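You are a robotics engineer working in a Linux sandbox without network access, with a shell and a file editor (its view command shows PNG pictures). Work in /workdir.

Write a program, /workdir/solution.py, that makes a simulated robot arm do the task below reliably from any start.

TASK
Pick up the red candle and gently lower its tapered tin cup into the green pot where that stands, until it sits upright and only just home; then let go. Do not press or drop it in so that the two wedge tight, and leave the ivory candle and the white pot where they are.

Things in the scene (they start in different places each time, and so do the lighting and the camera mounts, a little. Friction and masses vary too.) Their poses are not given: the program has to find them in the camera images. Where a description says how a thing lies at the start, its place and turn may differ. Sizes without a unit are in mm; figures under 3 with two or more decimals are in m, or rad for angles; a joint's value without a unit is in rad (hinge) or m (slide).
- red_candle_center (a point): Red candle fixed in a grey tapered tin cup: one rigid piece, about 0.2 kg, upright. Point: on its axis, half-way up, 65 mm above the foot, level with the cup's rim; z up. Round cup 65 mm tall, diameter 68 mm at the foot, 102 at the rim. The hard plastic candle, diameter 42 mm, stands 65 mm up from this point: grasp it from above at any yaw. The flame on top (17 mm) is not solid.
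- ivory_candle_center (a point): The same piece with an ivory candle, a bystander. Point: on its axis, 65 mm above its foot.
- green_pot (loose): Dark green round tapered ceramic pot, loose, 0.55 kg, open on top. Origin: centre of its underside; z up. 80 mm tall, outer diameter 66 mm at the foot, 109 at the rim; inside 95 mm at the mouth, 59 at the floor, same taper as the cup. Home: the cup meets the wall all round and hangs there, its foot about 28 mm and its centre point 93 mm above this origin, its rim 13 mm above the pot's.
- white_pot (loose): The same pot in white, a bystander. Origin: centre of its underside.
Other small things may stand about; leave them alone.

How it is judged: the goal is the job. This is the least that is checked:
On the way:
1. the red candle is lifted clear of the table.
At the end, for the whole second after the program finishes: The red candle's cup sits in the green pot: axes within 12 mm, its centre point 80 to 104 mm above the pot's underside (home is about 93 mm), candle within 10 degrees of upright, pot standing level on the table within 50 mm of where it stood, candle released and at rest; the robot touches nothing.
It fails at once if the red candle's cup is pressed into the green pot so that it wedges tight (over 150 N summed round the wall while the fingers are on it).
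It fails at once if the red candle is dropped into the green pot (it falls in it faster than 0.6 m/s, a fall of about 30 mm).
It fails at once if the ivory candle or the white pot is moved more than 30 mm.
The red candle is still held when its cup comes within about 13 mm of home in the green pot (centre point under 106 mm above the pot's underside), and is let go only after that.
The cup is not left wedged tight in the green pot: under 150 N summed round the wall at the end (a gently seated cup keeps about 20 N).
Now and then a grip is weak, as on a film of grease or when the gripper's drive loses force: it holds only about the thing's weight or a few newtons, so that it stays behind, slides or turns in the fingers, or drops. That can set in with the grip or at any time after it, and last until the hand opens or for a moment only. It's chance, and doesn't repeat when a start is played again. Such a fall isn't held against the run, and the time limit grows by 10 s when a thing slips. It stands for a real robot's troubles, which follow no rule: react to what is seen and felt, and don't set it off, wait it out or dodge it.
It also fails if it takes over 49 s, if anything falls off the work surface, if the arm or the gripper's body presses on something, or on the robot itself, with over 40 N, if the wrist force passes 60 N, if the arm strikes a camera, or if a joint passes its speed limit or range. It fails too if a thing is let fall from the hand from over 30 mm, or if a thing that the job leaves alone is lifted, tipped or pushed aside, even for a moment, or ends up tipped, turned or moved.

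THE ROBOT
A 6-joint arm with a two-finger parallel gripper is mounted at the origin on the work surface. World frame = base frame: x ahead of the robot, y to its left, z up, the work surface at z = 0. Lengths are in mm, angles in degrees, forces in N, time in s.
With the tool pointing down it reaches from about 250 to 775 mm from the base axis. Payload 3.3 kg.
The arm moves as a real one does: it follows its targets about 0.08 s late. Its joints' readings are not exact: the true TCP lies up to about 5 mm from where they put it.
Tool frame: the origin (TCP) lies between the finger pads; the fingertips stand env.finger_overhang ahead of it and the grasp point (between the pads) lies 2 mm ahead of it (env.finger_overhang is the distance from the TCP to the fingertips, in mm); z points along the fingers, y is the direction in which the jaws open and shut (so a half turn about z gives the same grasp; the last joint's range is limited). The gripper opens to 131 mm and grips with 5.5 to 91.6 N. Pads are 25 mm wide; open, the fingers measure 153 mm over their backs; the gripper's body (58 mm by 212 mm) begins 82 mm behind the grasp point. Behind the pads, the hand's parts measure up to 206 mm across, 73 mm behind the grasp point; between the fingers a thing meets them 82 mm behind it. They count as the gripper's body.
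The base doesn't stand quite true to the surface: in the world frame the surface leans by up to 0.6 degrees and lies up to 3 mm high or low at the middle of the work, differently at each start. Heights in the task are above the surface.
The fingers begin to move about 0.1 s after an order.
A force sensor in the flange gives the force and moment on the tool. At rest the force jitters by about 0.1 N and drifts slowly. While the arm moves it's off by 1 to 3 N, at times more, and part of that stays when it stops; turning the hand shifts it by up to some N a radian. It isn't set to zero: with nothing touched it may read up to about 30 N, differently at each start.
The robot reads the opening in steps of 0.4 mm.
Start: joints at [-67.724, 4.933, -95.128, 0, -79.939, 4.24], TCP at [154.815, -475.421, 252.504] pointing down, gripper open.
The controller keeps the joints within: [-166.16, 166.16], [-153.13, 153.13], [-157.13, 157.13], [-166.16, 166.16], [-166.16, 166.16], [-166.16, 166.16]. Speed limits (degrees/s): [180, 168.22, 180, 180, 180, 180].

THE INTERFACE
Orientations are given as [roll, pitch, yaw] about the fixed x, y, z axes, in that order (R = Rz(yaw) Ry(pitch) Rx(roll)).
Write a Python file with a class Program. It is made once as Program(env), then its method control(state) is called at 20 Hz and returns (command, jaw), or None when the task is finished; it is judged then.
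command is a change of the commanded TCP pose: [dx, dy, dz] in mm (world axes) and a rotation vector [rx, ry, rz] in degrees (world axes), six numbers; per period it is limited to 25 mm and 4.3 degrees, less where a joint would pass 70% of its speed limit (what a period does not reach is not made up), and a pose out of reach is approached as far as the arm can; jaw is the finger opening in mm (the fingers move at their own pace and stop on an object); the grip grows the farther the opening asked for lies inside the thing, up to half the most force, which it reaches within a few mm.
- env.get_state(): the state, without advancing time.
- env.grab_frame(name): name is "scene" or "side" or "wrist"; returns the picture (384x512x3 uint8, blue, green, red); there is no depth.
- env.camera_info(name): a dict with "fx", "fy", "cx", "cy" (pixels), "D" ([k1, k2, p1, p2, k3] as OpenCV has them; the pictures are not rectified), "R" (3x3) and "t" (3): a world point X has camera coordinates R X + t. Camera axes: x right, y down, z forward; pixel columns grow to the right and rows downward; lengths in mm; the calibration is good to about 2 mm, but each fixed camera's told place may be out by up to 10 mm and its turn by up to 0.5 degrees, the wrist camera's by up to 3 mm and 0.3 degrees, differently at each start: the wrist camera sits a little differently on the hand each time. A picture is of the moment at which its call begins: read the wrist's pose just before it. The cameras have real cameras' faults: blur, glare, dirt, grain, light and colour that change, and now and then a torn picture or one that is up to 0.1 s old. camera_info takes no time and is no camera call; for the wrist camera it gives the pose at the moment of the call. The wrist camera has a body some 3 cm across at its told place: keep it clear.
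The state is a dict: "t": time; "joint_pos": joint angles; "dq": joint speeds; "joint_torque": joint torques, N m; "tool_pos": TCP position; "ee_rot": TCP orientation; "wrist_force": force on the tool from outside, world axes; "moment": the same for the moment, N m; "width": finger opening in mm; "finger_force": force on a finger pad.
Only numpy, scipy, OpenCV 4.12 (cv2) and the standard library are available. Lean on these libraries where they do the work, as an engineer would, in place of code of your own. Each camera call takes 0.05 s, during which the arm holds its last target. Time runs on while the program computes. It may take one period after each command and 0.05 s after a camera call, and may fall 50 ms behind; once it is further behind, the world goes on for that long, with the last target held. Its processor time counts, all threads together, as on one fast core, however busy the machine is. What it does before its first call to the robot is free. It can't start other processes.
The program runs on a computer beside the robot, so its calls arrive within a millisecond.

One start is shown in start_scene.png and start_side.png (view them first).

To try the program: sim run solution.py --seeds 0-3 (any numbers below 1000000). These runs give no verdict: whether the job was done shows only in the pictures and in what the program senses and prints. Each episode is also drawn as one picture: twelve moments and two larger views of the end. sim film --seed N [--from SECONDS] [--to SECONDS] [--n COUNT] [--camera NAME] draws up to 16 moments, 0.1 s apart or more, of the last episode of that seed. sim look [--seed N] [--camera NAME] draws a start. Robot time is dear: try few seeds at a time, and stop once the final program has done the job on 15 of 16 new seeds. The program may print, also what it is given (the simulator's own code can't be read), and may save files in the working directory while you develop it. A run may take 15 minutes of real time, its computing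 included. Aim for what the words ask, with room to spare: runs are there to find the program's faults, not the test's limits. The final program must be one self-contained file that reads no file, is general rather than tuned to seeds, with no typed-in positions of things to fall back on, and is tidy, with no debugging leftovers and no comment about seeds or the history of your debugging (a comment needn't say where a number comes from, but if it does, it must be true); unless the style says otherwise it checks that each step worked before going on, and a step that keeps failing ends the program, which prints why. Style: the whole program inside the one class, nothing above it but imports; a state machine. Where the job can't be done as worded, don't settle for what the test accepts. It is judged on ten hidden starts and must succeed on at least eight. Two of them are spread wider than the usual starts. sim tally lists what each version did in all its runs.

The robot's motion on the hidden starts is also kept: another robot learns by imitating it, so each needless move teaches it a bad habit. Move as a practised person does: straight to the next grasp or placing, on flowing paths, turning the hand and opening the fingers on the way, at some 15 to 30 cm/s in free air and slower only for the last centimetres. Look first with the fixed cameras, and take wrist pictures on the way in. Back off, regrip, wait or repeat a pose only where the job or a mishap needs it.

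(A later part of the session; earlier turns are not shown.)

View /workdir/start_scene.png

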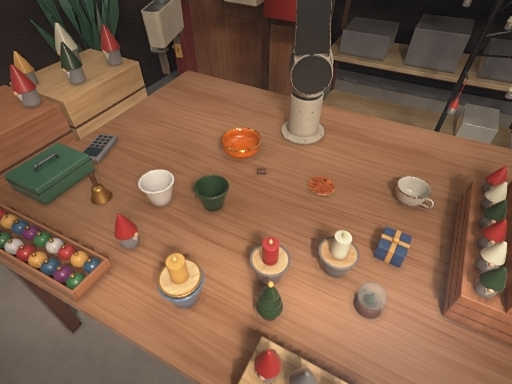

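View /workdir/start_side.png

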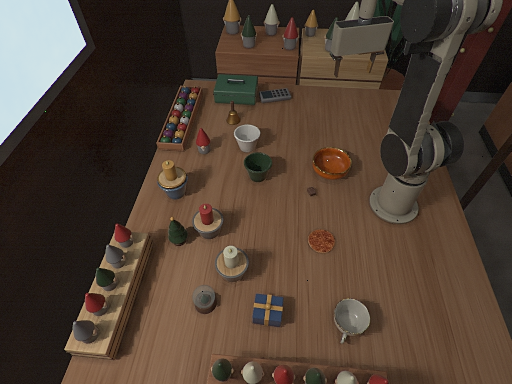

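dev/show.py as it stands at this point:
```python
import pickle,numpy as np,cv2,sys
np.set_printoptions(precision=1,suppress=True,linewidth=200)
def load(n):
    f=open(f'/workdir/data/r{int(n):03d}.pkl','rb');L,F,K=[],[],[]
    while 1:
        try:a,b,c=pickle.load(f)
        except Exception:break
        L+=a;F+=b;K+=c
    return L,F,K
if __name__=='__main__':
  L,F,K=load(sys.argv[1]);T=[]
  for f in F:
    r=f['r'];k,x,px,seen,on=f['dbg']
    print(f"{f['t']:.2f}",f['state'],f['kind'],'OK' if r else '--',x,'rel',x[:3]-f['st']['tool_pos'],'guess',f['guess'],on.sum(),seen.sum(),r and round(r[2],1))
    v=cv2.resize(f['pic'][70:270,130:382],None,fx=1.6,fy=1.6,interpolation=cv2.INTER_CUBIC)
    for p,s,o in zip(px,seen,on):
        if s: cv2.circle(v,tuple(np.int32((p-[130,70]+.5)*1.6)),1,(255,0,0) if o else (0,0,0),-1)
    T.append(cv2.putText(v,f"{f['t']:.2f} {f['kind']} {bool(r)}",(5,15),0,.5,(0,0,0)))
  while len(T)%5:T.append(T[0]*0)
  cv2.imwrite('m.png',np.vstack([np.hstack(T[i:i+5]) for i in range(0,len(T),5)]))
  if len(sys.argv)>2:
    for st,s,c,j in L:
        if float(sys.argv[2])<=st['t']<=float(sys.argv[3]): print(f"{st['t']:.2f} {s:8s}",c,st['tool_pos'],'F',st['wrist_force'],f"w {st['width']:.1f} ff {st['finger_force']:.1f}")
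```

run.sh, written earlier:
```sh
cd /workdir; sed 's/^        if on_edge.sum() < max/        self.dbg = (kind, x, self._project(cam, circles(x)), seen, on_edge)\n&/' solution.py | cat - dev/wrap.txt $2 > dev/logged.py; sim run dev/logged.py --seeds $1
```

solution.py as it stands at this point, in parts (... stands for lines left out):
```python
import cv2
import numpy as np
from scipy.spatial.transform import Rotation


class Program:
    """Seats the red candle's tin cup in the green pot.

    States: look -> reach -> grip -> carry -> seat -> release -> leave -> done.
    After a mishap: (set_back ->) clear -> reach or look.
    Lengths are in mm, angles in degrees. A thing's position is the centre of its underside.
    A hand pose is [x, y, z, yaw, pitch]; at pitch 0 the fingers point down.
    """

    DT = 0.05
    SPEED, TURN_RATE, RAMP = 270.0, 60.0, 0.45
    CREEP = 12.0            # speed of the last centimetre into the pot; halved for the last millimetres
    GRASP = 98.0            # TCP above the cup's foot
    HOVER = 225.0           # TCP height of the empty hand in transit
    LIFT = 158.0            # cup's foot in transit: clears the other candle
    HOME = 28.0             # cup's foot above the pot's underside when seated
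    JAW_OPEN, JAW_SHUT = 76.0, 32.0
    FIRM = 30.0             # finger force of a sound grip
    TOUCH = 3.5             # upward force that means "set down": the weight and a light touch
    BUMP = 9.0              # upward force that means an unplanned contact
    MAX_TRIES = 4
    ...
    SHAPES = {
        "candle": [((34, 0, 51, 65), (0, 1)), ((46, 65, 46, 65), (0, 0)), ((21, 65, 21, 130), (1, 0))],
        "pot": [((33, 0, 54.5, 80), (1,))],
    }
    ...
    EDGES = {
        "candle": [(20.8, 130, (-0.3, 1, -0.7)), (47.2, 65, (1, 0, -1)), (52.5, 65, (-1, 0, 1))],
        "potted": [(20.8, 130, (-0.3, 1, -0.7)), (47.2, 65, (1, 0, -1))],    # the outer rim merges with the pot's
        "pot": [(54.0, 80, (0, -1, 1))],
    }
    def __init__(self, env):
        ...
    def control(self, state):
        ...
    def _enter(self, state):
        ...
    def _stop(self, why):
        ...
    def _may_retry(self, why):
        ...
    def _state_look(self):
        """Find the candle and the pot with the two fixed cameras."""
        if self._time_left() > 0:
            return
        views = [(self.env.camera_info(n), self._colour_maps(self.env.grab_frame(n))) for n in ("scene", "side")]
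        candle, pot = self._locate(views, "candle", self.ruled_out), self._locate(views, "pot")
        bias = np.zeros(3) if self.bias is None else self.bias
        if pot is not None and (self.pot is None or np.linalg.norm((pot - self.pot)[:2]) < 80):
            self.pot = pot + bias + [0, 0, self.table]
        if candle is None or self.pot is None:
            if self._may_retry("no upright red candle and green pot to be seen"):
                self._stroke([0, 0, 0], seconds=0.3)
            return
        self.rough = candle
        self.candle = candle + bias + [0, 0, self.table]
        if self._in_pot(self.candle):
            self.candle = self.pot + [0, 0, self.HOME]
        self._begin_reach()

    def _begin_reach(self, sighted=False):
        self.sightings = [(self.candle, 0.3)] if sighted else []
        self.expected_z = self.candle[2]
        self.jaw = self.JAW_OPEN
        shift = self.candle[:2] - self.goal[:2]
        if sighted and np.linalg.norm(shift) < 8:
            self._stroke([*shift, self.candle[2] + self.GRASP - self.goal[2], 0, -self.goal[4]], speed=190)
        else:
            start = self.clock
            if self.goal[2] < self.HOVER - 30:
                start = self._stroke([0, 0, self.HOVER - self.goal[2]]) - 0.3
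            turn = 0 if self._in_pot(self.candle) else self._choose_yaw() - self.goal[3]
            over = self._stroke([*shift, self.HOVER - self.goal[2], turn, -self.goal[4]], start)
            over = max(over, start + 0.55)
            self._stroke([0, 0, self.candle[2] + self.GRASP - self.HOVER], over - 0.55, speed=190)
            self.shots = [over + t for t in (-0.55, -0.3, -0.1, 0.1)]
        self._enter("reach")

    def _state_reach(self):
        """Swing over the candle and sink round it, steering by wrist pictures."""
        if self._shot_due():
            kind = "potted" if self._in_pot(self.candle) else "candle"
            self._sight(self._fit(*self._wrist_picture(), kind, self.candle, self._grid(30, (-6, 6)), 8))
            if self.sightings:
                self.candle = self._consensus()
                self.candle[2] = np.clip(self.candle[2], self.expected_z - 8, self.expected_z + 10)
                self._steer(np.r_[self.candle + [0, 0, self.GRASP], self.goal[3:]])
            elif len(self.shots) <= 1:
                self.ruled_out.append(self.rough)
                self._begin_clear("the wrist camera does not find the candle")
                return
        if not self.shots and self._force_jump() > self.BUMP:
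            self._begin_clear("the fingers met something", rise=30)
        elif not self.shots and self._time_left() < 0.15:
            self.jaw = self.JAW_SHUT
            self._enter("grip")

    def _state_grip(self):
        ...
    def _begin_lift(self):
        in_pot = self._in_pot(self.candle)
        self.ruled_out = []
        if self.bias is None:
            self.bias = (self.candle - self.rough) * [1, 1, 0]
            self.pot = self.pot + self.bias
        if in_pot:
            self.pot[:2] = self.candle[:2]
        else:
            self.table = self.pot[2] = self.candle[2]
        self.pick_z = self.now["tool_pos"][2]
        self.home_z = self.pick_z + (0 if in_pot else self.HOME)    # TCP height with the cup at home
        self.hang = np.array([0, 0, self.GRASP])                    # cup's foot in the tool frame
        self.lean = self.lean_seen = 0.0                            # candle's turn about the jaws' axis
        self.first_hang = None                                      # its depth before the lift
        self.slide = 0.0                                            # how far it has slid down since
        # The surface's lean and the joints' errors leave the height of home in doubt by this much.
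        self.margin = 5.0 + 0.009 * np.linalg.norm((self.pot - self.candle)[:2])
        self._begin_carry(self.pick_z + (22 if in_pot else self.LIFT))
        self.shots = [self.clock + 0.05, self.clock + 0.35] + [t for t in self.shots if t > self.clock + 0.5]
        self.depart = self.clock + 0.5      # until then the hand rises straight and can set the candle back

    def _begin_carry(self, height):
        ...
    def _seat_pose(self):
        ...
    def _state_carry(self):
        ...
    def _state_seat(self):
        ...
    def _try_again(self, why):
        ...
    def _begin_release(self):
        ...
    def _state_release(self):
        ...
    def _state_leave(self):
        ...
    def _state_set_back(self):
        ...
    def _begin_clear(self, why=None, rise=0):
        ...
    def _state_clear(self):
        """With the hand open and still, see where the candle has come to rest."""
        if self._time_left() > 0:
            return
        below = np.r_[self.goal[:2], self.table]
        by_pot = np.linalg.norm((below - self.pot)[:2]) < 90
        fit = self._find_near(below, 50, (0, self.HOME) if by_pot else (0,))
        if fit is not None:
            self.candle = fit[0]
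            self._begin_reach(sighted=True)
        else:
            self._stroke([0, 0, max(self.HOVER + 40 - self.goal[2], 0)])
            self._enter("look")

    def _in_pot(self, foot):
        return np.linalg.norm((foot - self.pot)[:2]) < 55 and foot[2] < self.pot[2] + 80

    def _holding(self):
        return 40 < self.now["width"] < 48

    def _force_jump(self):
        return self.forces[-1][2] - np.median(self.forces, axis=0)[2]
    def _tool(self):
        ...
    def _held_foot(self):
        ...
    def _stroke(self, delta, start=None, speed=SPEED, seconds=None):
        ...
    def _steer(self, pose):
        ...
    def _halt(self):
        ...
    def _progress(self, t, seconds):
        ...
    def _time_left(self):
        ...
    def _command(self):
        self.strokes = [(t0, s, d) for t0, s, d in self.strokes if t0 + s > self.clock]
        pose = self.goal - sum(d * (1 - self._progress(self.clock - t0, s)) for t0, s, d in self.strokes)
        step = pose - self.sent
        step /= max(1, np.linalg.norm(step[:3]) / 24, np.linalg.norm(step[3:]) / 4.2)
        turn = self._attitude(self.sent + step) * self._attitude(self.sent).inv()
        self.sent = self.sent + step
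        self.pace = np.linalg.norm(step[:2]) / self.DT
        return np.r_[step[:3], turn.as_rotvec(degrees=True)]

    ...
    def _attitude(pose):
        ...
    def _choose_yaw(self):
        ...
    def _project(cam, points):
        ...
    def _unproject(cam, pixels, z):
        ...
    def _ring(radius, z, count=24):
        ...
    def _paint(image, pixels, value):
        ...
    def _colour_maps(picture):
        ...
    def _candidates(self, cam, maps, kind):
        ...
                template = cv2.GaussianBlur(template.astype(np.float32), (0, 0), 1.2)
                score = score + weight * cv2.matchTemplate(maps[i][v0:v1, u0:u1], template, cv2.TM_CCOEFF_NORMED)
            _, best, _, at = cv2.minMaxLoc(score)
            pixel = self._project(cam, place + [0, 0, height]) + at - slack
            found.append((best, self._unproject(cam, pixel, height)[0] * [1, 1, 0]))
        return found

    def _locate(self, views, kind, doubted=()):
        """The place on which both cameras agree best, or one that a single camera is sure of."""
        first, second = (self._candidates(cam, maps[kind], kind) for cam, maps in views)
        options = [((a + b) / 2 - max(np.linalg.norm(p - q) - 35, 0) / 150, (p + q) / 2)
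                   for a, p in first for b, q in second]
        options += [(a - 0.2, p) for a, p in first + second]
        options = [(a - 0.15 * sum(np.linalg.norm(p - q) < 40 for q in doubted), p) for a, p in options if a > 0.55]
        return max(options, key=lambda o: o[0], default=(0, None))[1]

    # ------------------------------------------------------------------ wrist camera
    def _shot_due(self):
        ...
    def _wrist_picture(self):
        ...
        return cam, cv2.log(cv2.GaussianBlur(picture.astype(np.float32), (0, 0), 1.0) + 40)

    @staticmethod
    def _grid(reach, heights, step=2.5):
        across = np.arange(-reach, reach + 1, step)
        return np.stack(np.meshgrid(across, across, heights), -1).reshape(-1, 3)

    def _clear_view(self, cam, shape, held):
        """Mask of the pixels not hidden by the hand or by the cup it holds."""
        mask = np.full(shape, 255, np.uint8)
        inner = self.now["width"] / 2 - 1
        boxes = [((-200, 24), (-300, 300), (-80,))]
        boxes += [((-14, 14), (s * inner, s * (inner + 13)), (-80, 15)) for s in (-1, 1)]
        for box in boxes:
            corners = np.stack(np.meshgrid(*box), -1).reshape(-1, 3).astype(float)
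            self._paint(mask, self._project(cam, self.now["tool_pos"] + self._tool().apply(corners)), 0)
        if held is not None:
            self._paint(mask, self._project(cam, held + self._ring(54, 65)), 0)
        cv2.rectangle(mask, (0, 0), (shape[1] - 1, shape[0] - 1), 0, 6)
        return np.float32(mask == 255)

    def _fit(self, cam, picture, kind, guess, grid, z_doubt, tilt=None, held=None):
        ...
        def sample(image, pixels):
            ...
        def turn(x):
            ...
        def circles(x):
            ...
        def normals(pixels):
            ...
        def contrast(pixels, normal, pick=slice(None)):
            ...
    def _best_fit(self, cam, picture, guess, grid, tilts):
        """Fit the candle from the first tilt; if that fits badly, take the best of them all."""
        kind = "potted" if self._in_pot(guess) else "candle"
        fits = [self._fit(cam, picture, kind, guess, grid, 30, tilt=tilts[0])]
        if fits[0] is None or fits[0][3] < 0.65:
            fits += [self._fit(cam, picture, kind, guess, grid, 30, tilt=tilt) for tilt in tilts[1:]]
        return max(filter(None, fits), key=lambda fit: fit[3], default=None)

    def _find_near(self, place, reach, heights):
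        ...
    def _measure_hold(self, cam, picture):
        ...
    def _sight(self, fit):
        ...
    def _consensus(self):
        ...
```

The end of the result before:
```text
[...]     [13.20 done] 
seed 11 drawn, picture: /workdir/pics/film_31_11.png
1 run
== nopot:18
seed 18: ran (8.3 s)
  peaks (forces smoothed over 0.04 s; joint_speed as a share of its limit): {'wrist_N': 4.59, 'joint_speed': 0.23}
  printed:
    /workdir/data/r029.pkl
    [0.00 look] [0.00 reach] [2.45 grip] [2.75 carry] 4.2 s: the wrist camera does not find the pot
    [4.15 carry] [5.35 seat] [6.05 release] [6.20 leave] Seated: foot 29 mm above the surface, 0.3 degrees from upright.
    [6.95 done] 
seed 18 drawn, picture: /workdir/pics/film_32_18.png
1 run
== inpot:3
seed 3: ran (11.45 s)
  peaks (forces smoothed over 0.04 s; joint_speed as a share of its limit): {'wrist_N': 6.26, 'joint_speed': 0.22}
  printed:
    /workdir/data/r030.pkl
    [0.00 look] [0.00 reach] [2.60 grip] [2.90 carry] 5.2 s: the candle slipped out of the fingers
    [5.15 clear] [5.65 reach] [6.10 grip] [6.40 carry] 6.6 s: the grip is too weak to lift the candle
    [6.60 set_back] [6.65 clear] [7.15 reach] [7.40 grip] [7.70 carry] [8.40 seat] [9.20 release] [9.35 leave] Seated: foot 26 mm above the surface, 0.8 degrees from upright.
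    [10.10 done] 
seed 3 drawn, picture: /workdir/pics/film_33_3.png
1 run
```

```bash
cd /workdir; python3 dev/show.py 27 4.6 12 | cut -c1-130 | awk 'NR<40 || NR%4==0'; python3 - <<'E'
import sys;sys.path[:0]=['dev'];from show import *
L,F,K=load(27)
cv2.imwrite('m2.png',np.hstack([cv2.resize(K[2][3],None,fx=1.5,fy=1.5),cv2.resize(K[3][3],None,fx=1.5,fy=1.5),cv2.resize([f for f in F if f['state']=='clear'][0]['pic'],None,fx=1.5,fy=1.5)]))
E
sim film --seed 13 --from 4.8 --to 5.9 --n 12 --camera scene
```

View /workdir/m2.png

View /workdir/pics/film_30_13.png

```text
1.85 reach candle OK [ 541.8 -253.5   -3.6    0.1   -0.3] rel [  84.9   43.1 -236. ] guess [ 537.  -250.8    0. ] 134 180 1.1
2.10 reach candle OK [ 545.3 -250.4   -5.3    0.     0.3] rel [  35.4   17.9 -228.6] guess [ 541.8 -253.5   -3.6] 114 180 1.1
2.30 reach candle OK [ 542.9 -252.4   -5.     0.     0.2] rel [   2.2    2.6 -197.5] guess [ 545.3 -250.4   -5.3] 160 179 1.0
2.50 reach candle OK [ 542.4 -252.7   -2.4   -0.1    0.6] rel [  -4.3   -1.6 -156.1] guess [ 543.1 -252.3   -5. ] 157 163 0.9
3.20 carry candle OK [ 543.5 -254.3   -0.5   -0.5    0.8] rel [  0.4  -1.7 -95. ] guess [ 543.1 -252.7   -3.5] 79 80 0.8
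3.55 carry candle OK [ 539.4 -252.9   23.3   -0.2    1.3] rel [  0.1  -1.5 -95.3] guess [ 538.3 -251.1   20.6] 80 80 0.8
4.10 carry candle OK [ 538.1 -236.9  153.1   -0.4    0.4] rel [  0.5  -1.7 -95.6] guess [ 538.  -235.4  150.7] 80 80 0.8
4.65 carry candle OK [495.9 -93.8 157.5  -0.4   0.8] rel [  0.2  -1.8 -96.1] guess [495.4 -92.  155.5] 80 81 0.7
5.45 clear candle -- [448.1  -5.4  13.3  -1.4  -0.1] rel [ -19.8  -17.5 -241.3] guess [468.6  12.2  -4.3] 12 177 None
5.45 clear candle -- [478.7  35.3  -3.3   9.6   1.2] rel [  10.8   23.2 -257.9] guess [468.6  12.2  -4.3] 9 180 None
5.45 clear candle -- [462.4   0.7  -3.8  -9.1  -3.5] rel [  -5.5  -11.4 -258.3] guess [468.6  12.2  -4.3] 16 179 None
5.45 clear candle -- [425.1 -31.7   2.5  -5.5  11.7] rel [ -42.7  -43.8 -252. ] guess [468.6  12.2  -4.3] 12 138 None
5.45 clear candle -- [463.    1.6   2.2  -2.4  -9.5] rel [  -4.9  -10.5 -252.4] guess [468.6  12.2  -4.3] 15 179 None
6.41 reach candle -- [522.2 -95.4  -7.7   0.   -0.1] rel [  35.2  -57.8 -260.4] guess [ 522.9 -121.5   -4.3] 22 149 None
6.66 reach candle -- [517.1 -99.9   3.5   0.   -0.2] rel [   5.5   -3.5 -224.1] guess [ 522.9 -121.5   -4.3] 33 179 None
6.86 reach candle -- [519.  -93.   -3.5  -0.2   0. ] rel [  -5.4   28.2 -195.9] guess [ 522.9 -121.5   -4.3] 32 178 None
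7.36 clear candle -- [508.7 -69.   -3.   -3.4   2.2] rel [ -15.4   54.1 -196.9] guess [ 522.9 -121.5   -4.3] 57 171 None
7.36 clear candle -- [527.  -74.7  13.4   9.6   0.5] rel [   2.9   48.5 -180.4] guess [ 522.9 -121.5   -4.3] 41 179 None
7.36 clear candle -- [510.2 -70.1  -2.2  -4.3   0.8] rel [ -13.8   53.  -196. ] guess [ 522.9 -121.5   -4.3] 57 171 None
7.36 clear candle -- [520.9 -95.6  39.6  -7.8   9.1] rel [  -3.2   27.6 -154.3] guess [ 522.9 -121.5   -4.3] 47 165 None
7.36 clear candle -- [527.3 -87.9   9.8  -0.2  -9. ] rel [   3.2   35.2 -184.1] guess [ 522.9 -121.5   -4.3] 32 177 None
9.16 reach candle -- [ 768.1 -217.2   -1.4    0.     0. ] rel [  80.4  -37.6 -242.8] guess [ 777.8 -216.9   -4.3] 46 176 None
9.41 reach candle -- [ 779.6 -222.4  -13.4    0.1    0.1] rel [  30.4  -20.2 -240.5] guess [ 777.8 -216.9   -4.3] 46 162 None
9.61 reach candle -- [ 790.8 -218.5   13.3    0.1   -0.3] rel [  15.1   -6.1 -176.1] guess [ 777.8 -216.9   -4.3] 63 166 None
10.11 clear candle -- [ 792.4 -215.2   18.6    3.3   -0.7] rel [  13.6    1.5 -171.5] guess [ 777.7 -216.9   -4.3] 67 172 None
10.11 clear candle -- [ 789.2 -209.8   17.8    8.     2.1] rel [  10.4    6.8 -172.2] guess [ 777.7 -216.9   -4.3] 55 178 None
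10.11 clear candle -- [ 792.2 -222.3   15.6   -2.5   -1. ] rel [  13.4   -5.6 -174.4] guess [ 777.7 -216.9   -4.3] 69 167 None
10.11 clear candle -- [ 780.9 -214.1   17.7    4.7    9.4] rel [   2.1    2.6 -172.4] guess [ 777.7 -216.9   -4.3] 72 178 None
10.11 clear candle -- [ 798.8 -216.2   20.2    2.1   -6.2] rel [  20.     0.5 -169.9] guess [ 777.7 -216.9   -4.3] 67 169 None
4.60 carry    [490.3 -66.  252.6  38.    0. ] [ 499.4 -105.2  253.6] F [3.3 6.5 1.7] w 41.5 ff 45.8
4.65 carry    [484.9 -46.4 252.6  38.    0. ] [495.8 -92.  253.5] F [4.1 4.6 0.9] w 41.5 ff 45.8
4.75 carry    [481.3 -33.4 252.6  38.    0. ] [488.2 -66.6 253.6] F [2.3 4.5 0.9] w 41.5 ff 45.8
4.80 carry    [477.7 -20.3 252.6  38.    0. ] [485.5 -55.1 253.8] F [3.7 6.2 1.5] w 41.5 ff 45.8
4.85 carry    [474.1  -7.3 252.6  38.    0. ] [482.  -41.2 253.7] F [3.1 8.  2.8] w 45.7 ff 0.0
4.90 carry    [468.6  12.2 252.6  38.    0. ] [478.1 -27.5 253.8] F [3.6 7.2 2.5] w 43.4 ff 0.0
4.95 clear    [468.6  12.2 253.9  38.    0. ] [474.4 -14.  253.9] F [3.6 5.1 3. ] w 36.5 ff 0.0
5.00 clear    [468.6  12.2 253.9  38.    0. ] [470.2   1.4 254. ] F [ 1.7 12.4  3.1] w 33.4 ff 0.0
5.05 clear    [468.6  12.2 253.9  38.    0. ] [467.7  10.5 254.7] F [ 2.  11.3  3.5] w 32.6 ff 0.0
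5.10 clear    [468.6  12.2 253.9  38.    0. ] [467.5  12.7 255.6] F [3.5 8.7 5. ] w 37.6 ff 0.0
5.15 clear    [468.6  12.2 253.9  38.    0. ] [467.5  12.7 255.5] F [4.4 7.6 4.4] w 46.8 ff 0.0
5.35 clear    [468.6  12.2 253.9  38.    0. ] [467.5  12.3 255.2] F [3.5 7.3 3.7] w 75.3 ff 0.0
5.66 look     [468.6  12.2 262.4  38.    0. ] [468.3  12.  254.3] F [2.7 7.8 2.4] w 76.0 ff 0.0
5.96 reach    [469.   11.2 264.7  38.    0. ] [469.9  12.2 264.5] F [3.5 7.9 3.3] w 76.0 ff 0.0
6.16 reach    [477.2  -9.  258.7  38.    0. ] [470.    6.7 264.7] F [3.8 9.2 3.5] w 76.0 ff 0.0
6.36 reach    [498.  -60.1 243.1  38.    0. ] [482.2 -25.6 256.4] F [3.  8.6 3.9] w 76.0 ff 0.0
6.61 reach    [ 518.7 -111.1  208.4   38.     0. ] [506.5 -84.9 234.8] F [3.7 7.  3.8] w 76.0 ff 0.0
6.86 clear    [ 522.9 -121.5  192.4   38.     0. ] [ 524.4 -121.2  192.4] F [1.7 7.2 9. ] w 76.0 ff 1.7
7.11 clear    [ 522.9 -121.5  192.4   38.     0. ] [ 523.5 -123.1  191.4] F [4.8 7.5 5.8] w 76.0 ff 0.0
7.31 clear    [ 522.9 -121.5  192.4   38.     0. ] [ 524.2 -123.2  193.9] F [3.7 7.6 3.2] w 76.0 ff 0.0
7.56 look     [ 522.9 -121.5  205.5   38.     0. ] [ 522.5 -122.8  193.9] F [3.9 7.2 3. ] w 76.0 ff 0.0
7.76 look     [ 522.9 -121.5  244.2   38.     0. ] [ 520.4 -121.8  217.3] F [4.4 7.7 3.6] w 76.0 ff 0.0
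7.96 look     [ 522.9 -121.5  264.5   38.     0. ] [ 522.6 -122.1  256.9] F [3.6 7.1 5.3] w 76.0 ff 0.0
8.26 reach    [ 523.9 -121.9  264.8   38.1    0. ] [ 522.8 -121.9  265.7] F [3.4 7.7 3.3] w 76.0 ff 0.0
8.46 reach    [ 544.9 -129.8  261.5   39.8    0. ] [ 527.7 -122.7  266.6] F [2.4 8.5 3.8] w 76.0 ff 0.0
8.66 reach    [ 591.7 -147.3  254.2   43.4    0. ] [ 562.1 -133.3  262. ] F [4.2 8.9 4.4] w 76.0 ff 0.0
8.86 reach    [ 641.7 -166.   246.4   47.4    0. ] [ 612.5 -151.8  252.9] F [3.6 7.8 4. ] w 76.0 ff 0.0
9.06 reach    [ 691.8 -184.7  238.5   51.3    0. ] [ 662.5 -170.3  245. ] F [4.6 8.2 4.3] w 76.0 ff 0.0
9.31 reach    [ 752.1 -207.3  220.7   56.     0. ] [ 723.3 -192.8  234.2] F [1.5 8.9 3.2] w 76.0 ff 0.0
9.56 reach    [ 777.7 -216.9  171.6   58.     0. ] [ 773.4 -211.2  199.9] F [6.5 7.9 4.3] w 76.0 ff 0.0
9.81 clear    [ 777.7 -216.9  189.4   58.     0. ] [ 776.8 -213.7  184.7] F [3.  8.4 7.7] w 76.0 ff 0.0
10.01 clear    [ 777.7 -216.9  189.4   58.     0. ] [ 779.5 -216.1  190.6] F [4.8 8.5 3.9] w 76.0 ff 0.0
10.26 look     [ 777.7 -216.9  196.    58.     0. ] [ 777.8 -217.   189.6] F [5.5 8.6 3.7] w 76.0 ff 0.0
10.46 look     [ 777.7 -216.9  231.5   58.     0. ] [ 775.6 -216.7  209. ] F [5.  7.9 2.8] w 76.0 ff 0.0
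10.66 look     [ 777.7 -216.9  261.8   58.     0. ] [ 776.  -216.8  253.7] F [4.  7.6 4.7] w 76.0 ff 0.0
10.86 reach    [ 777.6 -216.9  265.    58.     0. ] [ 776.4 -216.9  263.1] F [5.4 8.2 2.6] w 76.0 ff 0.0
11.16 reach    [ 764.1 -211.7  262.8   58.     0. ] [ 769.9 -215.4  271.3] F [6.  7.8 4.2] w 76.0 ff 0.0
11.36 reach    [ 721.6 -195.5  256.1   58.     0. ] [ 745.6 -209.3  264.6] F [6.2 7.  3.5] w 76.0 ff 0.0
11.56 reach    [ 671.7 -176.4  248.1   58.     0. ] [ 698.  -191.5  254.3] F [5.1 8.3 3.9] w 76.0 ff 0.0
11.76 reach    [ 621.8 -157.4  240.2   58.     0. ] [ 648.5 -172.1  246.9] F [5.2 9.3 2.7] w 76.0 ff 0.0
picture: /workdir/pics/part_0_13.png
```

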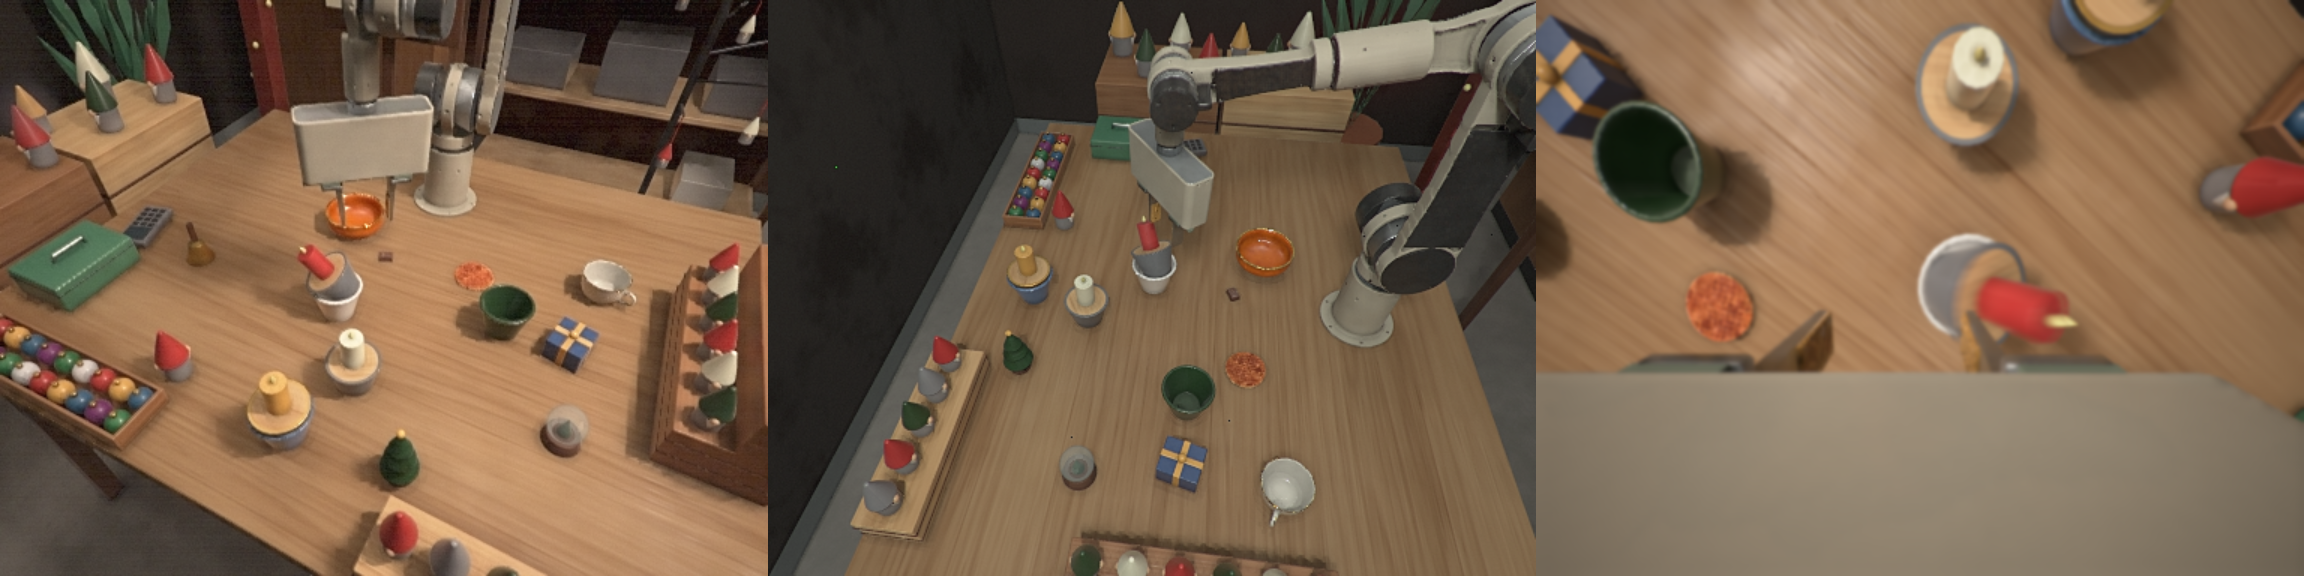

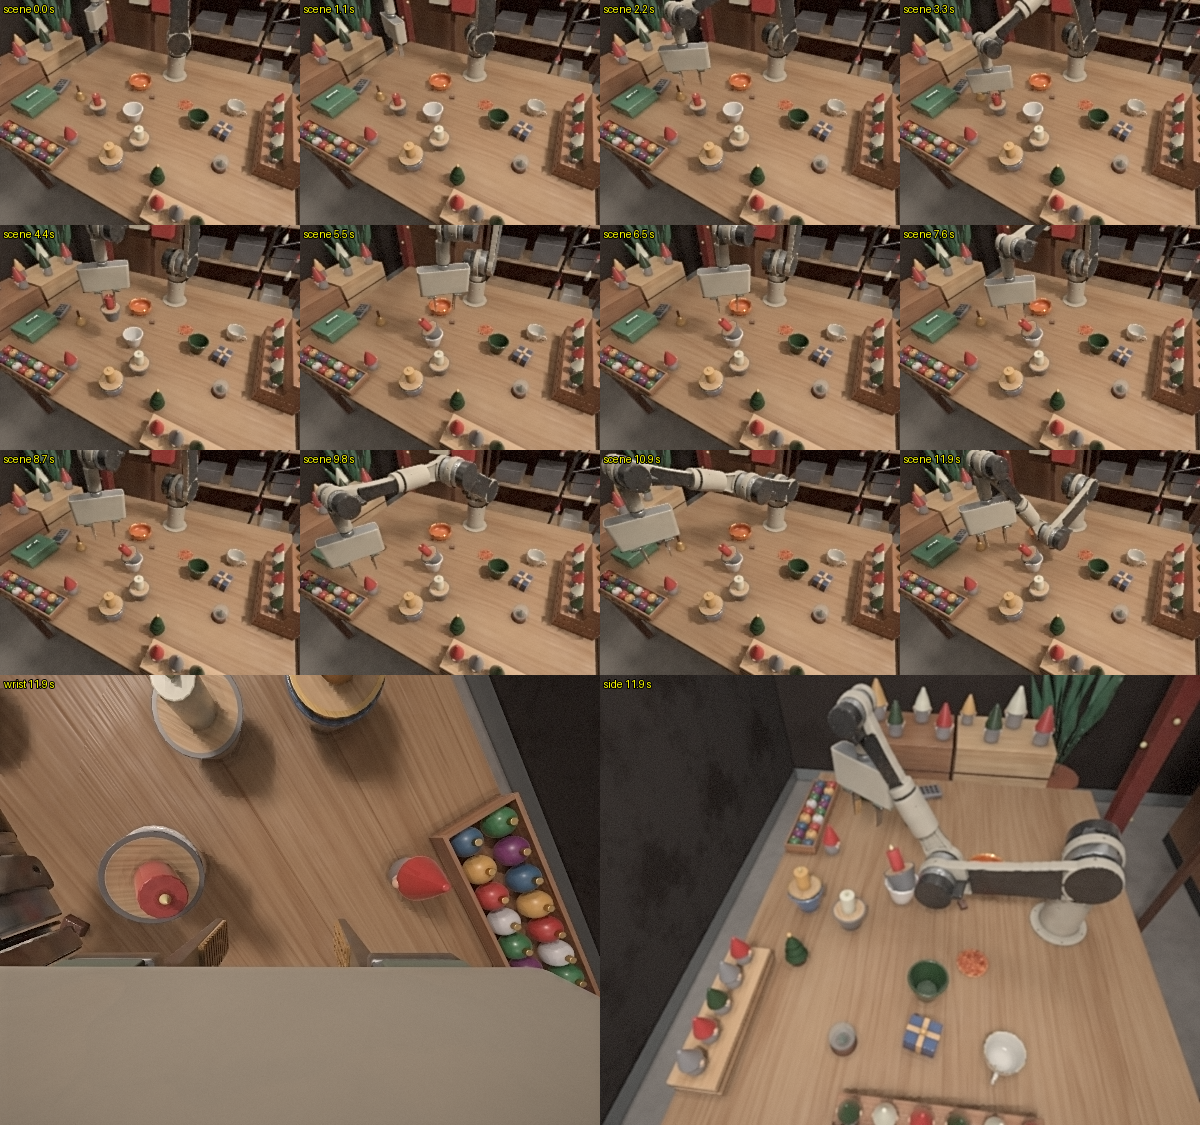

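```bash
cd /workdir; python3 - <<'E'
s=open('solution.py').read()
def R(a,b):
    global s
    assert a in s,a
    s=s.replace(a,b)
a=s.index('        candle, pot = self._locate(views');b=s.index('    def _begin_reach')
s=s[:a]+'''        pot = self._locate(views, "pot")
        if self.bias is None:
            self.pot, self.rough = pot, self._locate(views, "candle", doubted=self.ruled_out)
            if self.pot is not None and self.rough is not None:
                self.candle = self.rough
                self._begin_reach()
            elif self._may_retry("the red candle or the green pot is not to be seen"):
                self._stroke([0, 0, 0], seconds=0.3)
        elif self._may_retry("the fallen candle is not found standing upright"):
            # It fell near the hand and may have knocked the pot: go over it and look from above.
            if pot is not None and np.linalg.norm((pot - self.pot)[:2]) < 80:
                self.pot[:2] = (pot + self.bias)[:2]
            candle = self._locate(views, "candle", near=self.goal[:2])
            shift = np.zeros(2) if candle is None else (candle + self.bias)[:2] - self.goal[:2]
            self._stroke([0, 0, 0], self._stroke(shift), seconds=0.3)
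            self._enter("clear")

'''+s[b:]
R('''            kind = "potted" if self._in_pot(self.candle) else "candle"
''','''            kind = self._candle_edges(self.candle)
''')
R('''        kind = "potted" if self._in_pot(guess) else "candle"
''','''        kind = self._candle_edges(guess)
''')
R('''    def _in_pot(self, foot):
        return np.linalg.norm((foot - self.pot)[:2]) < 55 and foot[2] < self.pot[2] + 80
''','''    def _in_pot(self):
        return np.linalg.norm((self.candle - self.pot)[:2]) < 55
''')
s=s.replace('self._in_pot(self.candle)','self._in_pot()')
R('''    def _clear_view(self''','''    def _candle_edges(self, foot):
        return "potted" if self.HOME / 2 < foot[2] - self.table < 80 else "candle"

    def _clear_view(self''')
a=s.index('        in_pot = self._in_pot()');b=s.index('        self.hang = np.array([0, 0, self.GRASP])')
s=s[:a]+'''        if self.bias is None:
            self.bias = (self.candle - self.rough) * [1, 1, 0]
            self.table = self.candle[2]
            self.pot = self.pot + self.bias + [0, 0, self.table]
        in_pot = self._in_pot()     # it fell in: ease it out a little and seat it gently
        if in_pot:
            self.pot[:2] = self.candle[:2]
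        raised = self.candle[2] - self.table > self.HOME / 2
        self.pick_z = self.now["tool_pos"][2]
        self.home_z = self.pick_z + (0 if raised else self.HOME)    # TCP height with the cup at home
'''+s[b:]
R("self._begin_carry(self.pick_z + (22 if in_pot else self.LIFT))","self._begin_carry(self.home_z + (22 if in_pot else self.LIFT - self.HOME))")
R('''        below = np.r_[self.goal[:2], self.table]
        by_pot = np.linalg.norm((below - self.pot)[:2]) < 90
        fit = self._find_near(below, 50, (0, self.HOME) if by_pot else (0,))
        if fit is not None:
''','''        fit = self._find_near(np.r_[self.goal[:2], self.table + self.HOME], 50, (-self.HOME, 0))
        if fit is not None and fit[3] > 0.65:
''')
R("self._stroke([0, 0, max(self.HOVER + 40 - self.goal[2], 0)])","self._stroke([0, 0, max(self.HOVER + 30 - self.goal[2], 0)])")
R("def _locate(self, views, kind, doubted=()):","def _locate(self, views, kind, doubted=(), near=None):")
R('''for q in doubted), p) for a, p in options if a > 0.55]
''','''for q in doubted), p) for a, p in options
                   if a > 0.55 and np.linalg.norm(p) < self.REACH[1] + 10
                   and (near is None or np.linalg.norm(p[:2] - near) < 220)]
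''')
R('''    CREEP = ''','''    REACH = (255.0, 778.0)  # the TCP's distance from the base axis
    CREEP = ''')
R('''        step = pose - self.sent
''','''        radius = np.linalg.norm(pose[:2])
        pose[:2] *= np.clip(radius, *self.REACH) / radius
        step = pose - self.sent
''')
R("After a mishap: (set_back ->) clear -> reach or look.","After a mishap: (set_back ->) clear -> reach, by way of look if the candle is not below the hand.")
open('solution.py','w').write(s)
t=open('dev/inj.txt').read().replace("doubted=()):","doubted=(), near=None):").replace("kind, doubted)","kind, doubted, near)").replace("age > 1.5","age > AGE")
open('dev/inj.txt','w').write(t)
E
for m in drop:13:1.5 drop:13:2.1 drop:21:1.35; do IFS=: read a b c <<< $m; (cat dev/inj.txt; echo "MODE='$a';AGE=$c") > dev/x.txt; echo "== $m"; bash dev/run.sh $b dev/x.txt; done
```

```text
== drop:13:1.5
seed 13: ran (10.17 s, 0.38 s of it while the program computed)
  peaks (forces smoothed over 0.04 s; joint_speed as a share of its limit): {'wrist_N': 5.44, 'joint_speed': 0.26}
  printed:
    /workdir/data/r031.pkl
    [0.00 look] [0.00 reach] [2.85 grip] [3.15 carry] 5.0 s: the candle slipped out of the fingers
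    [4.95 clear] [5.45 look] 5.7 s: the fallen candle is not found standing upright
    [5.70 clear] [7.10 look] 7.3 s: the fallen candle is not found standing upright
    [7.30 clear] [7.90 look] 8.1 s: the fallen candle is not found standing upright
    [8.08 clear] [8.58 look] Stopped: the fallen candle is not found standing upright, time after time
    [8.78 done] 
seed 13 drawn, picture: /workdir/pics/film_34_13.png
1 run
== drop:13:2.1
seed 13: ran (9.76 s, 0.41 s of it while the program computed)
  peaks (forces smoothed over 0.04 s; joint_speed as a share of its limit): {'wrist_N': 5.5, 'joint_speed': 0.26}
  printed:
    /workdir/data/r032.pkl
    [0.00 look] [0.00 reach] [2.85 grip] [3.15 carry] 5.5 s: the candle slipped out of the fingers
    [5.50 clear] [6.00 look] 6.3 s: the fallen candle is not found standing upright
    [6.26 clear] [6.76 look] 7.0 s: the fallen candle is not found standing upright
    [6.96 clear] [7.46 look] 7.7 s: the fallen candle is not found standing upright
    [7.65 clear] [8.15 look] Stopped: the fallen candle is not found standing upright, time after time
    [8.36 done] 
seed 13 drawn, picture: /workdir/pics/film_35_13.png
1 run
== drop:21:1.35
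seed 21: ran (9.78 s, 0.48 s of it while the program computed)
  peaks (forces smoothed over 0.04 s; joint_speed as a share of its limit): {'wrist_N': 5.88, 'joint_speed': 0.23}
  printed:
    /workdir/data/r033.pkl
    [0.00 look] [0.00 reach] [3.60 grip] [3.90 carry] 5.5 s: the candle slipped out of the fingers
    [5.50 clear] [6.00 look] 6.2 s: the fallen candle is not found standing upright
    [6.21 clear] [6.76 look] 6.9 s: the fallen candle is not found standing upright
    [6.94 clear] [7.44 look] 7.7 s: the fallen candle is not found standing upright
    [7.68 clear] [8.18 look] Stopped: the fallen candle is not found standing upright, time after time
    [8.38 done] 
seed 21 drawn, picture: /workdir/pics/film_36_21.png
1 run
```

```bash
cd /workdir; python3 - <<'E'
import sys;sys.path[:0]=['dev'];from show import *
rows=[]
for n in (32,33):
  L,F,K=load(n);C=[f for f in F if f['state']=='clear']
  rows.append(np.hstack([K[-2][3],K[-1][3],C[0]['pic'],C[-1]['pic']]))
cv2.imwrite('m2.png',np.vstack(rows))
E
sim film --seed 21 --from 5.3 --to 6.4 --n 12 --camera side
```

View /workdir/m2.png

```text
picture: /workdir/pics/part_1_21.png
```

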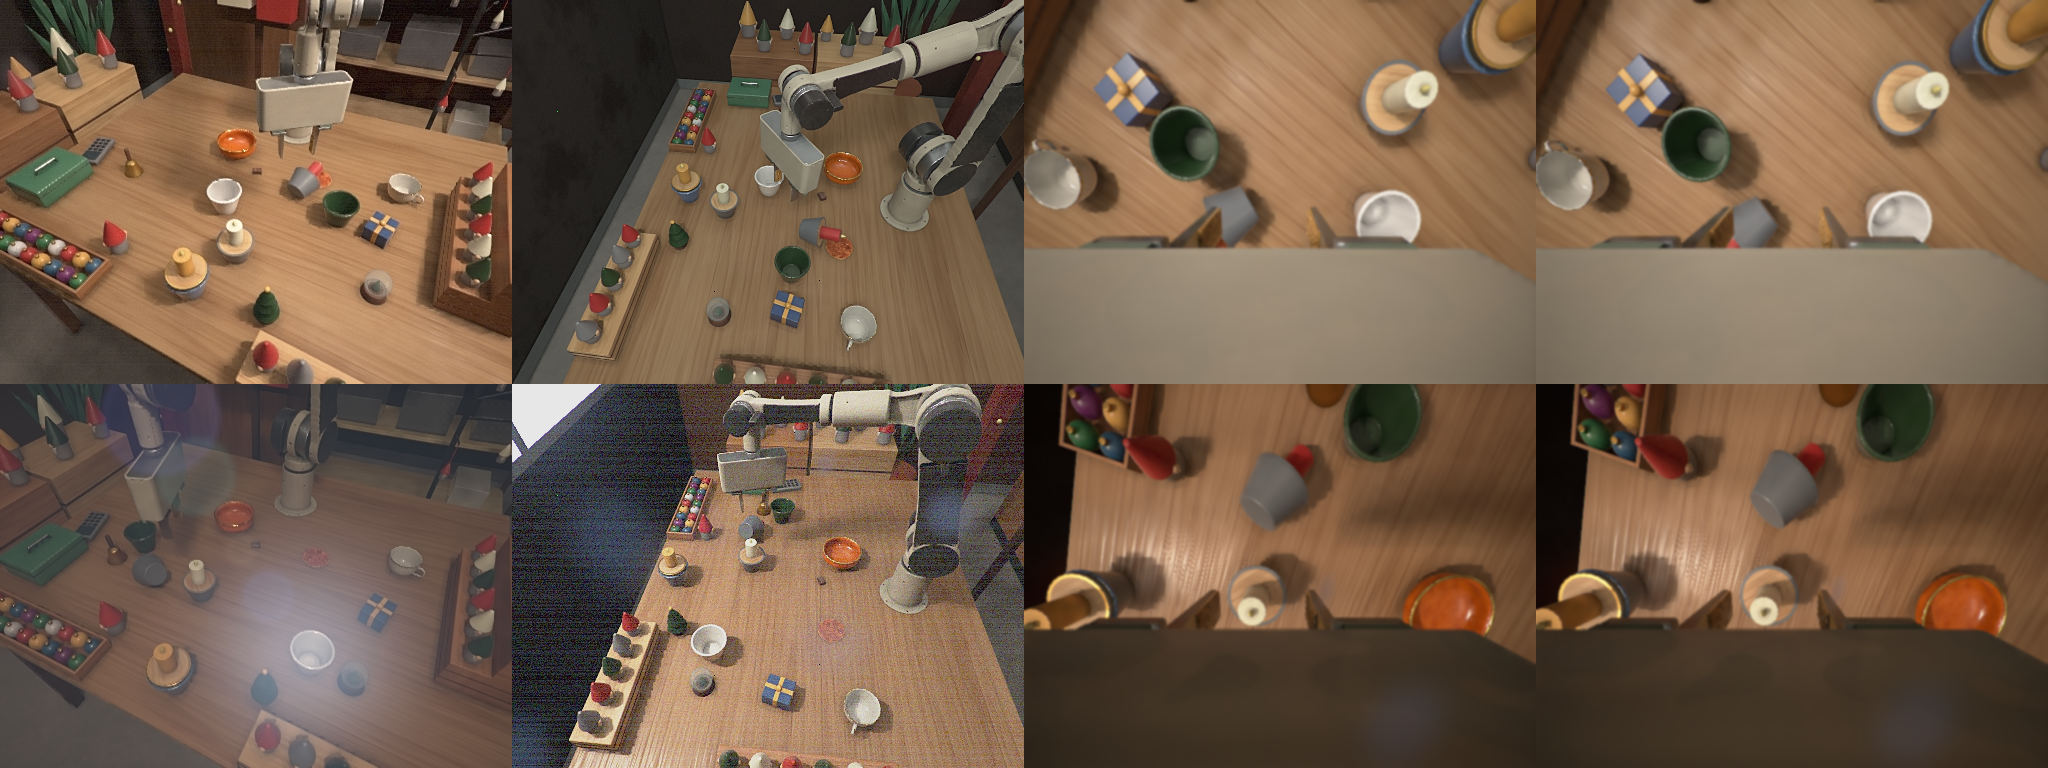

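```bash
cd /workdir; sim film --seed 13 --from 5.3 --to 6.3 --n 11 --camera scene; python3 dev/show.py 32 5.2 5.7 | tail -9 | cut -c1-130
```

```text
picture: /workdir/pics/part_2_13.png
5.30 carry    [441.3 109.6 252.6  38.    0. ] [449.2  76.2 253.8] F [4.3 5.4 0.9] w 41.5 ff 45.8
5.35 carry    [437.6 122.5 252.6  38.    0. ] [446.1  87.8 253.8] F [4.2 5.2 1.9] w 41.5 ff 45.8
5.40 carry    [434.  135.5 252.6  38.    0. ] [442.3 101.7 253.8] F [3.1 6.8 0.7] w 41.5 ff 45.8
5.45 carry    [430.3 148.5 252.6  38.    0. ] [438.6 115.2 253.9] F [2.5 9.1 3.3] w 45.7 ff 0.0
5.50 clear    [430.3 148.5 254.   38.    0. ] [434.9 128.4 254. ] F [3.3 8.2 4.3] w 48.4 ff 0.0
5.55 clear    [430.3 148.5 254.   38.    0. ] [431.1 140.6 253.9] F [ 2.2 11.5  3.9] w 44.5 ff 0.0
5.60 clear    [430.3 148.5 254.   38.    0. ] [428.9 147.  254. ] F [ 2.6 11.1  3.7] w 36.9 ff 0.0
5.65 clear    [430.3 148.5 254.   38.    0. ] [428.5 148.2 254. ] F [3.2 8.6 3.5] w 41.9 ff 0.0
5.70 clear    [430.3 148.5 254.   38.    0. ] [428.5 148.2 254. ] F [3.9 7.2 3.5] w 51.5 ff 0.0
```

View /workdir/pics/part_2_13.png

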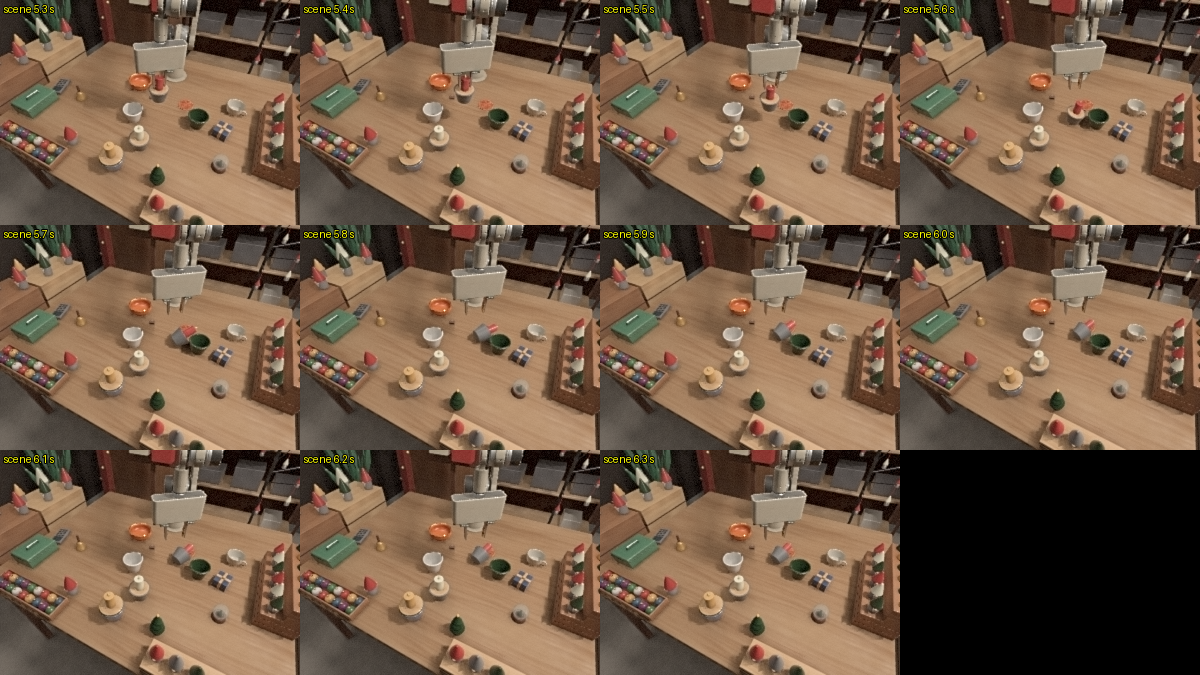

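```bash
cd /workdir; python3 - <<'E'
import sys,os;sys.path[:0]=['dev'];from show import *
for n in range(34):
  L,F,K=load(n);w=[(round(s['t'],2),st,round(s['finger_force'],1)) for s,st,c,j in L if j<40 and st in('carry','seat','set_back') and s['finger_force']<44]
  if w: print(n,[(float(a),b,float(c)) for a,b,c in w[:12]])
E
python3 dev/show.py 28 6.6 7.9 | tail -20| cut -c1-130; sim tally
```

```text
6 [(3.75, 'carry', 14.6), (3.8, 'carry', 11.3), (3.85, 'carry', 11.0), (3.9, 'carry', 10.9), (3.95, 'set_back', 10.9)]
9 [(4.2, 'carry', 17.1), (4.25, 'carry', 14.1)]
21 [(3.3, 'set_back', 10.0)]
22 [(4.7, 'carry', 0.0)]
23 [(3.2, 'set_back', 10.8), (5.9, 'carry', 0.0), (6.2, 'carry', 35.9), (6.25, 'carry', 35.8), (6.3, 'carry', 35.7), (6.35, 'carry', 35.7), (6.45, 'carry', 35.7), (6.5, 'carry', 35.7), (6.55, 'carry', 35.7), (6.6, 'carry', 35.7), (6.65, 'carry', 35.7), (6.7, 'carry', 35.7)]
24 [(4.85, 'carry', 0.0)]
27 [(4.85, 'carry', 0.0), (4.9, 'carry', 0.0)]
28 [(6.85, 'set_back', 20.1)]
30 [(5.1, 'carry', 0.0), (6.6, 'set_back', 25.7)]
31 [(4.85, 'carry', 0.0), (4.9, 'carry', 0.0)]
32 [(5.45, 'carry', 0.0)]
10.80 carry candle OK [586.2 208.4  98.5  -0.4   0.1] rel [  2.2   0.3 -97.6] guess [584.2 208.1  98.1] 74 80 0.8
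10.80 carry pot -- [586.4 210.   -5.1   0.    0. ] rel [   2.4    2.  -201.2] guess [585.7 209.2  -5.1] 11 11 None
13.20 leave potted OK [585.7 208.9  20.1  -0.3  -0.2] rel [   2.    -0.4 -179.8] guess [585.9 209.3  22.9] 118 118 1.2
6.60 carry    [502.3 -21.9  92.4  43.    0. ] [502.2 -22.7  92.4] F [ 0.2  5.7 -3.4] w 41.5 ff 45.9
6.65 carry    [502.3 -21.9  95.4  43.    0. ] [502.3 -22.6  92.5] F [-1.1  6.4 -3.9] w 41.5 ff 45.8
6.75 carry    [502.3 -21.9  99.9  43.    0. ] [502.3 -22.3  92.4] F [-1.3  6.3 -3.8] w 41.5 ff 45.8
6.80 carry    [502.3 -21.9 106.6  43.    0. ] [502.2 -22.3  92.6] F [ 0.1  6.4 -6.5] w 41.5 ff 45.8
6.85 set_back [502.3 -21.9 106.6  43.    0. ] [500.6 -22.3  94.3] F [-0.7  6.7 -7. ] w 41.5 ff 20.1
6.90 set_back [502.3 -21.9 106.6  43.    0. ] [498.9 -22.3  98.7] F [-1.8  5.6 -5.1] w 41.5 ff 45.8
7.00 set_back [502.3 -21.9 103.2  43.    0. ] [502.  -22.1 106.2] F [-0.3  6.5 -3.8] w 41.5 ff 45.8
7.10 set_back [502.3 -21.9 100.8  43.    0. ] [502.7 -22.1 107.1] F [-1.3  6.2 -5. ] w 41.5 ff 45.8
7.20 set_back [502.3 -21.9  99.2  43.    0. ] [502.7 -22.1 106.7] F [-2.   6.3 -4.6] w 41.5 ff 45.8
7.30 set_back [502.3 -21.9  98.1  43.    0. ] [504.2 -22.  104.7] F [-0.9  6.  -4.6] w 41.5 ff 45.8
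7.40 set_back [502.3 -21.9  97.2  43.    0. ] [503.5 -22.1 101.7] F [-1.3  6.5 -5.1] w 41.5 ff 45.8
7.50 set_back [502.3 -21.9  96.4  43.    0. ] [502.7 -22.1  99.4] F [-1.   6.3 -5. ] w 41.5 ff 45.8
7.60 set_back [502.3 -21.9  95.6  43.    0. ] [502.5 -22.1  98.1] F [-1.1  5.9 -4.8] w 41.5 ff 45.8
7.70 clear    [502.3 -21.9  97.2  43.    0. ] [502.5 -22.1  97.2] F [-0.9  6.1 -4.5] w 41.5 ff 45.8
7.80 clear    [502.3 -21.9  97.2  43.    0. ] [502.4 -22.1  96.3] F [-1.2  6.1 -5.3] w 41.5 ff 45.8
7.85 clear    [502.3 -21.9  97.2  43.    0. ] [502.4 -22.1  96.3] F [-1.   6.1 -5.3] w 41.5 ff 45.8
7.90 clear    [502.3 -21.9  97.2  43.    0. ] [502.4 -22.1  96.3] F [-1.3  6.  -3.5] w 46.5 ff 0.0
versions 1-7: 24 runs
version 8, dev/logged.py: 1 runs, on seeds 9; peak wrist force 7 N, highest fall 95 mm, largest shift of a thing to be left alone 7 mm
version 9, dev/logged.py: 1 runs, on seeds 9; peak wrist force 16 N, highest fall 0 mm, largest shift of a thing to be left alone 1 mm
version 10, dev/logged.py: 1 runs, on seeds 18; peak wrist force 5 N, highest fall 26 mm, largest shift of a thing to be left alone 2 mm
version 11, dev/logged.py: 1 runs, on seeds 18; peak wrist force 7 N, highest fall 0 mm, largest shift of a thing to be left alone 7 mm
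version 12, dev/logged.py: 1 runs, on seeds 18; peak wrist force 15 N, highest fall 1 mm, largest shift of a thing to be left alone 15 mm
version 13, dev/logged.py: 1 runs, on seeds 13; peak wrist force 52 N, highest fall 49 mm, largest shift of a thing to be left alone 3 mm
version 14, dev/logged.py: 1 runs, on seeds 11; peak wrist force 6 N, highest fall 0 mm, largest shift of a thing to be left alone 1 mm
version 15, dev/logged.py: 1 runs, on seeds 18; peak wrist force 5 N, highest fall 0 mm, largest shift of a thing to be left alone 2 mm
version 16, dev/logged.py: 1 runs, on seeds 3; peak wrist force 6 N, highest fall 25 mm, largest shift of a thing to be left alone 3 mm
version 17, dev/logged.py: 1 runs, on seeds 13; peak wrist force 5 N, highest fall 49 mm, largest shift of a thing to be left alone 2 mm
version 18, dev/logged.py: 1 runs, on seeds 13; peak wrist force 6 N, highest fall 117 mm, largest shift of a thing to be left alone 29 mm
version 19, dev/logged.py: 1 runs, on seeds 21; peak wrist force 6 N, highest fall 23 mm, largest shift of a thing to be left alone 0 mm
The program as it stands hasn't run.
```

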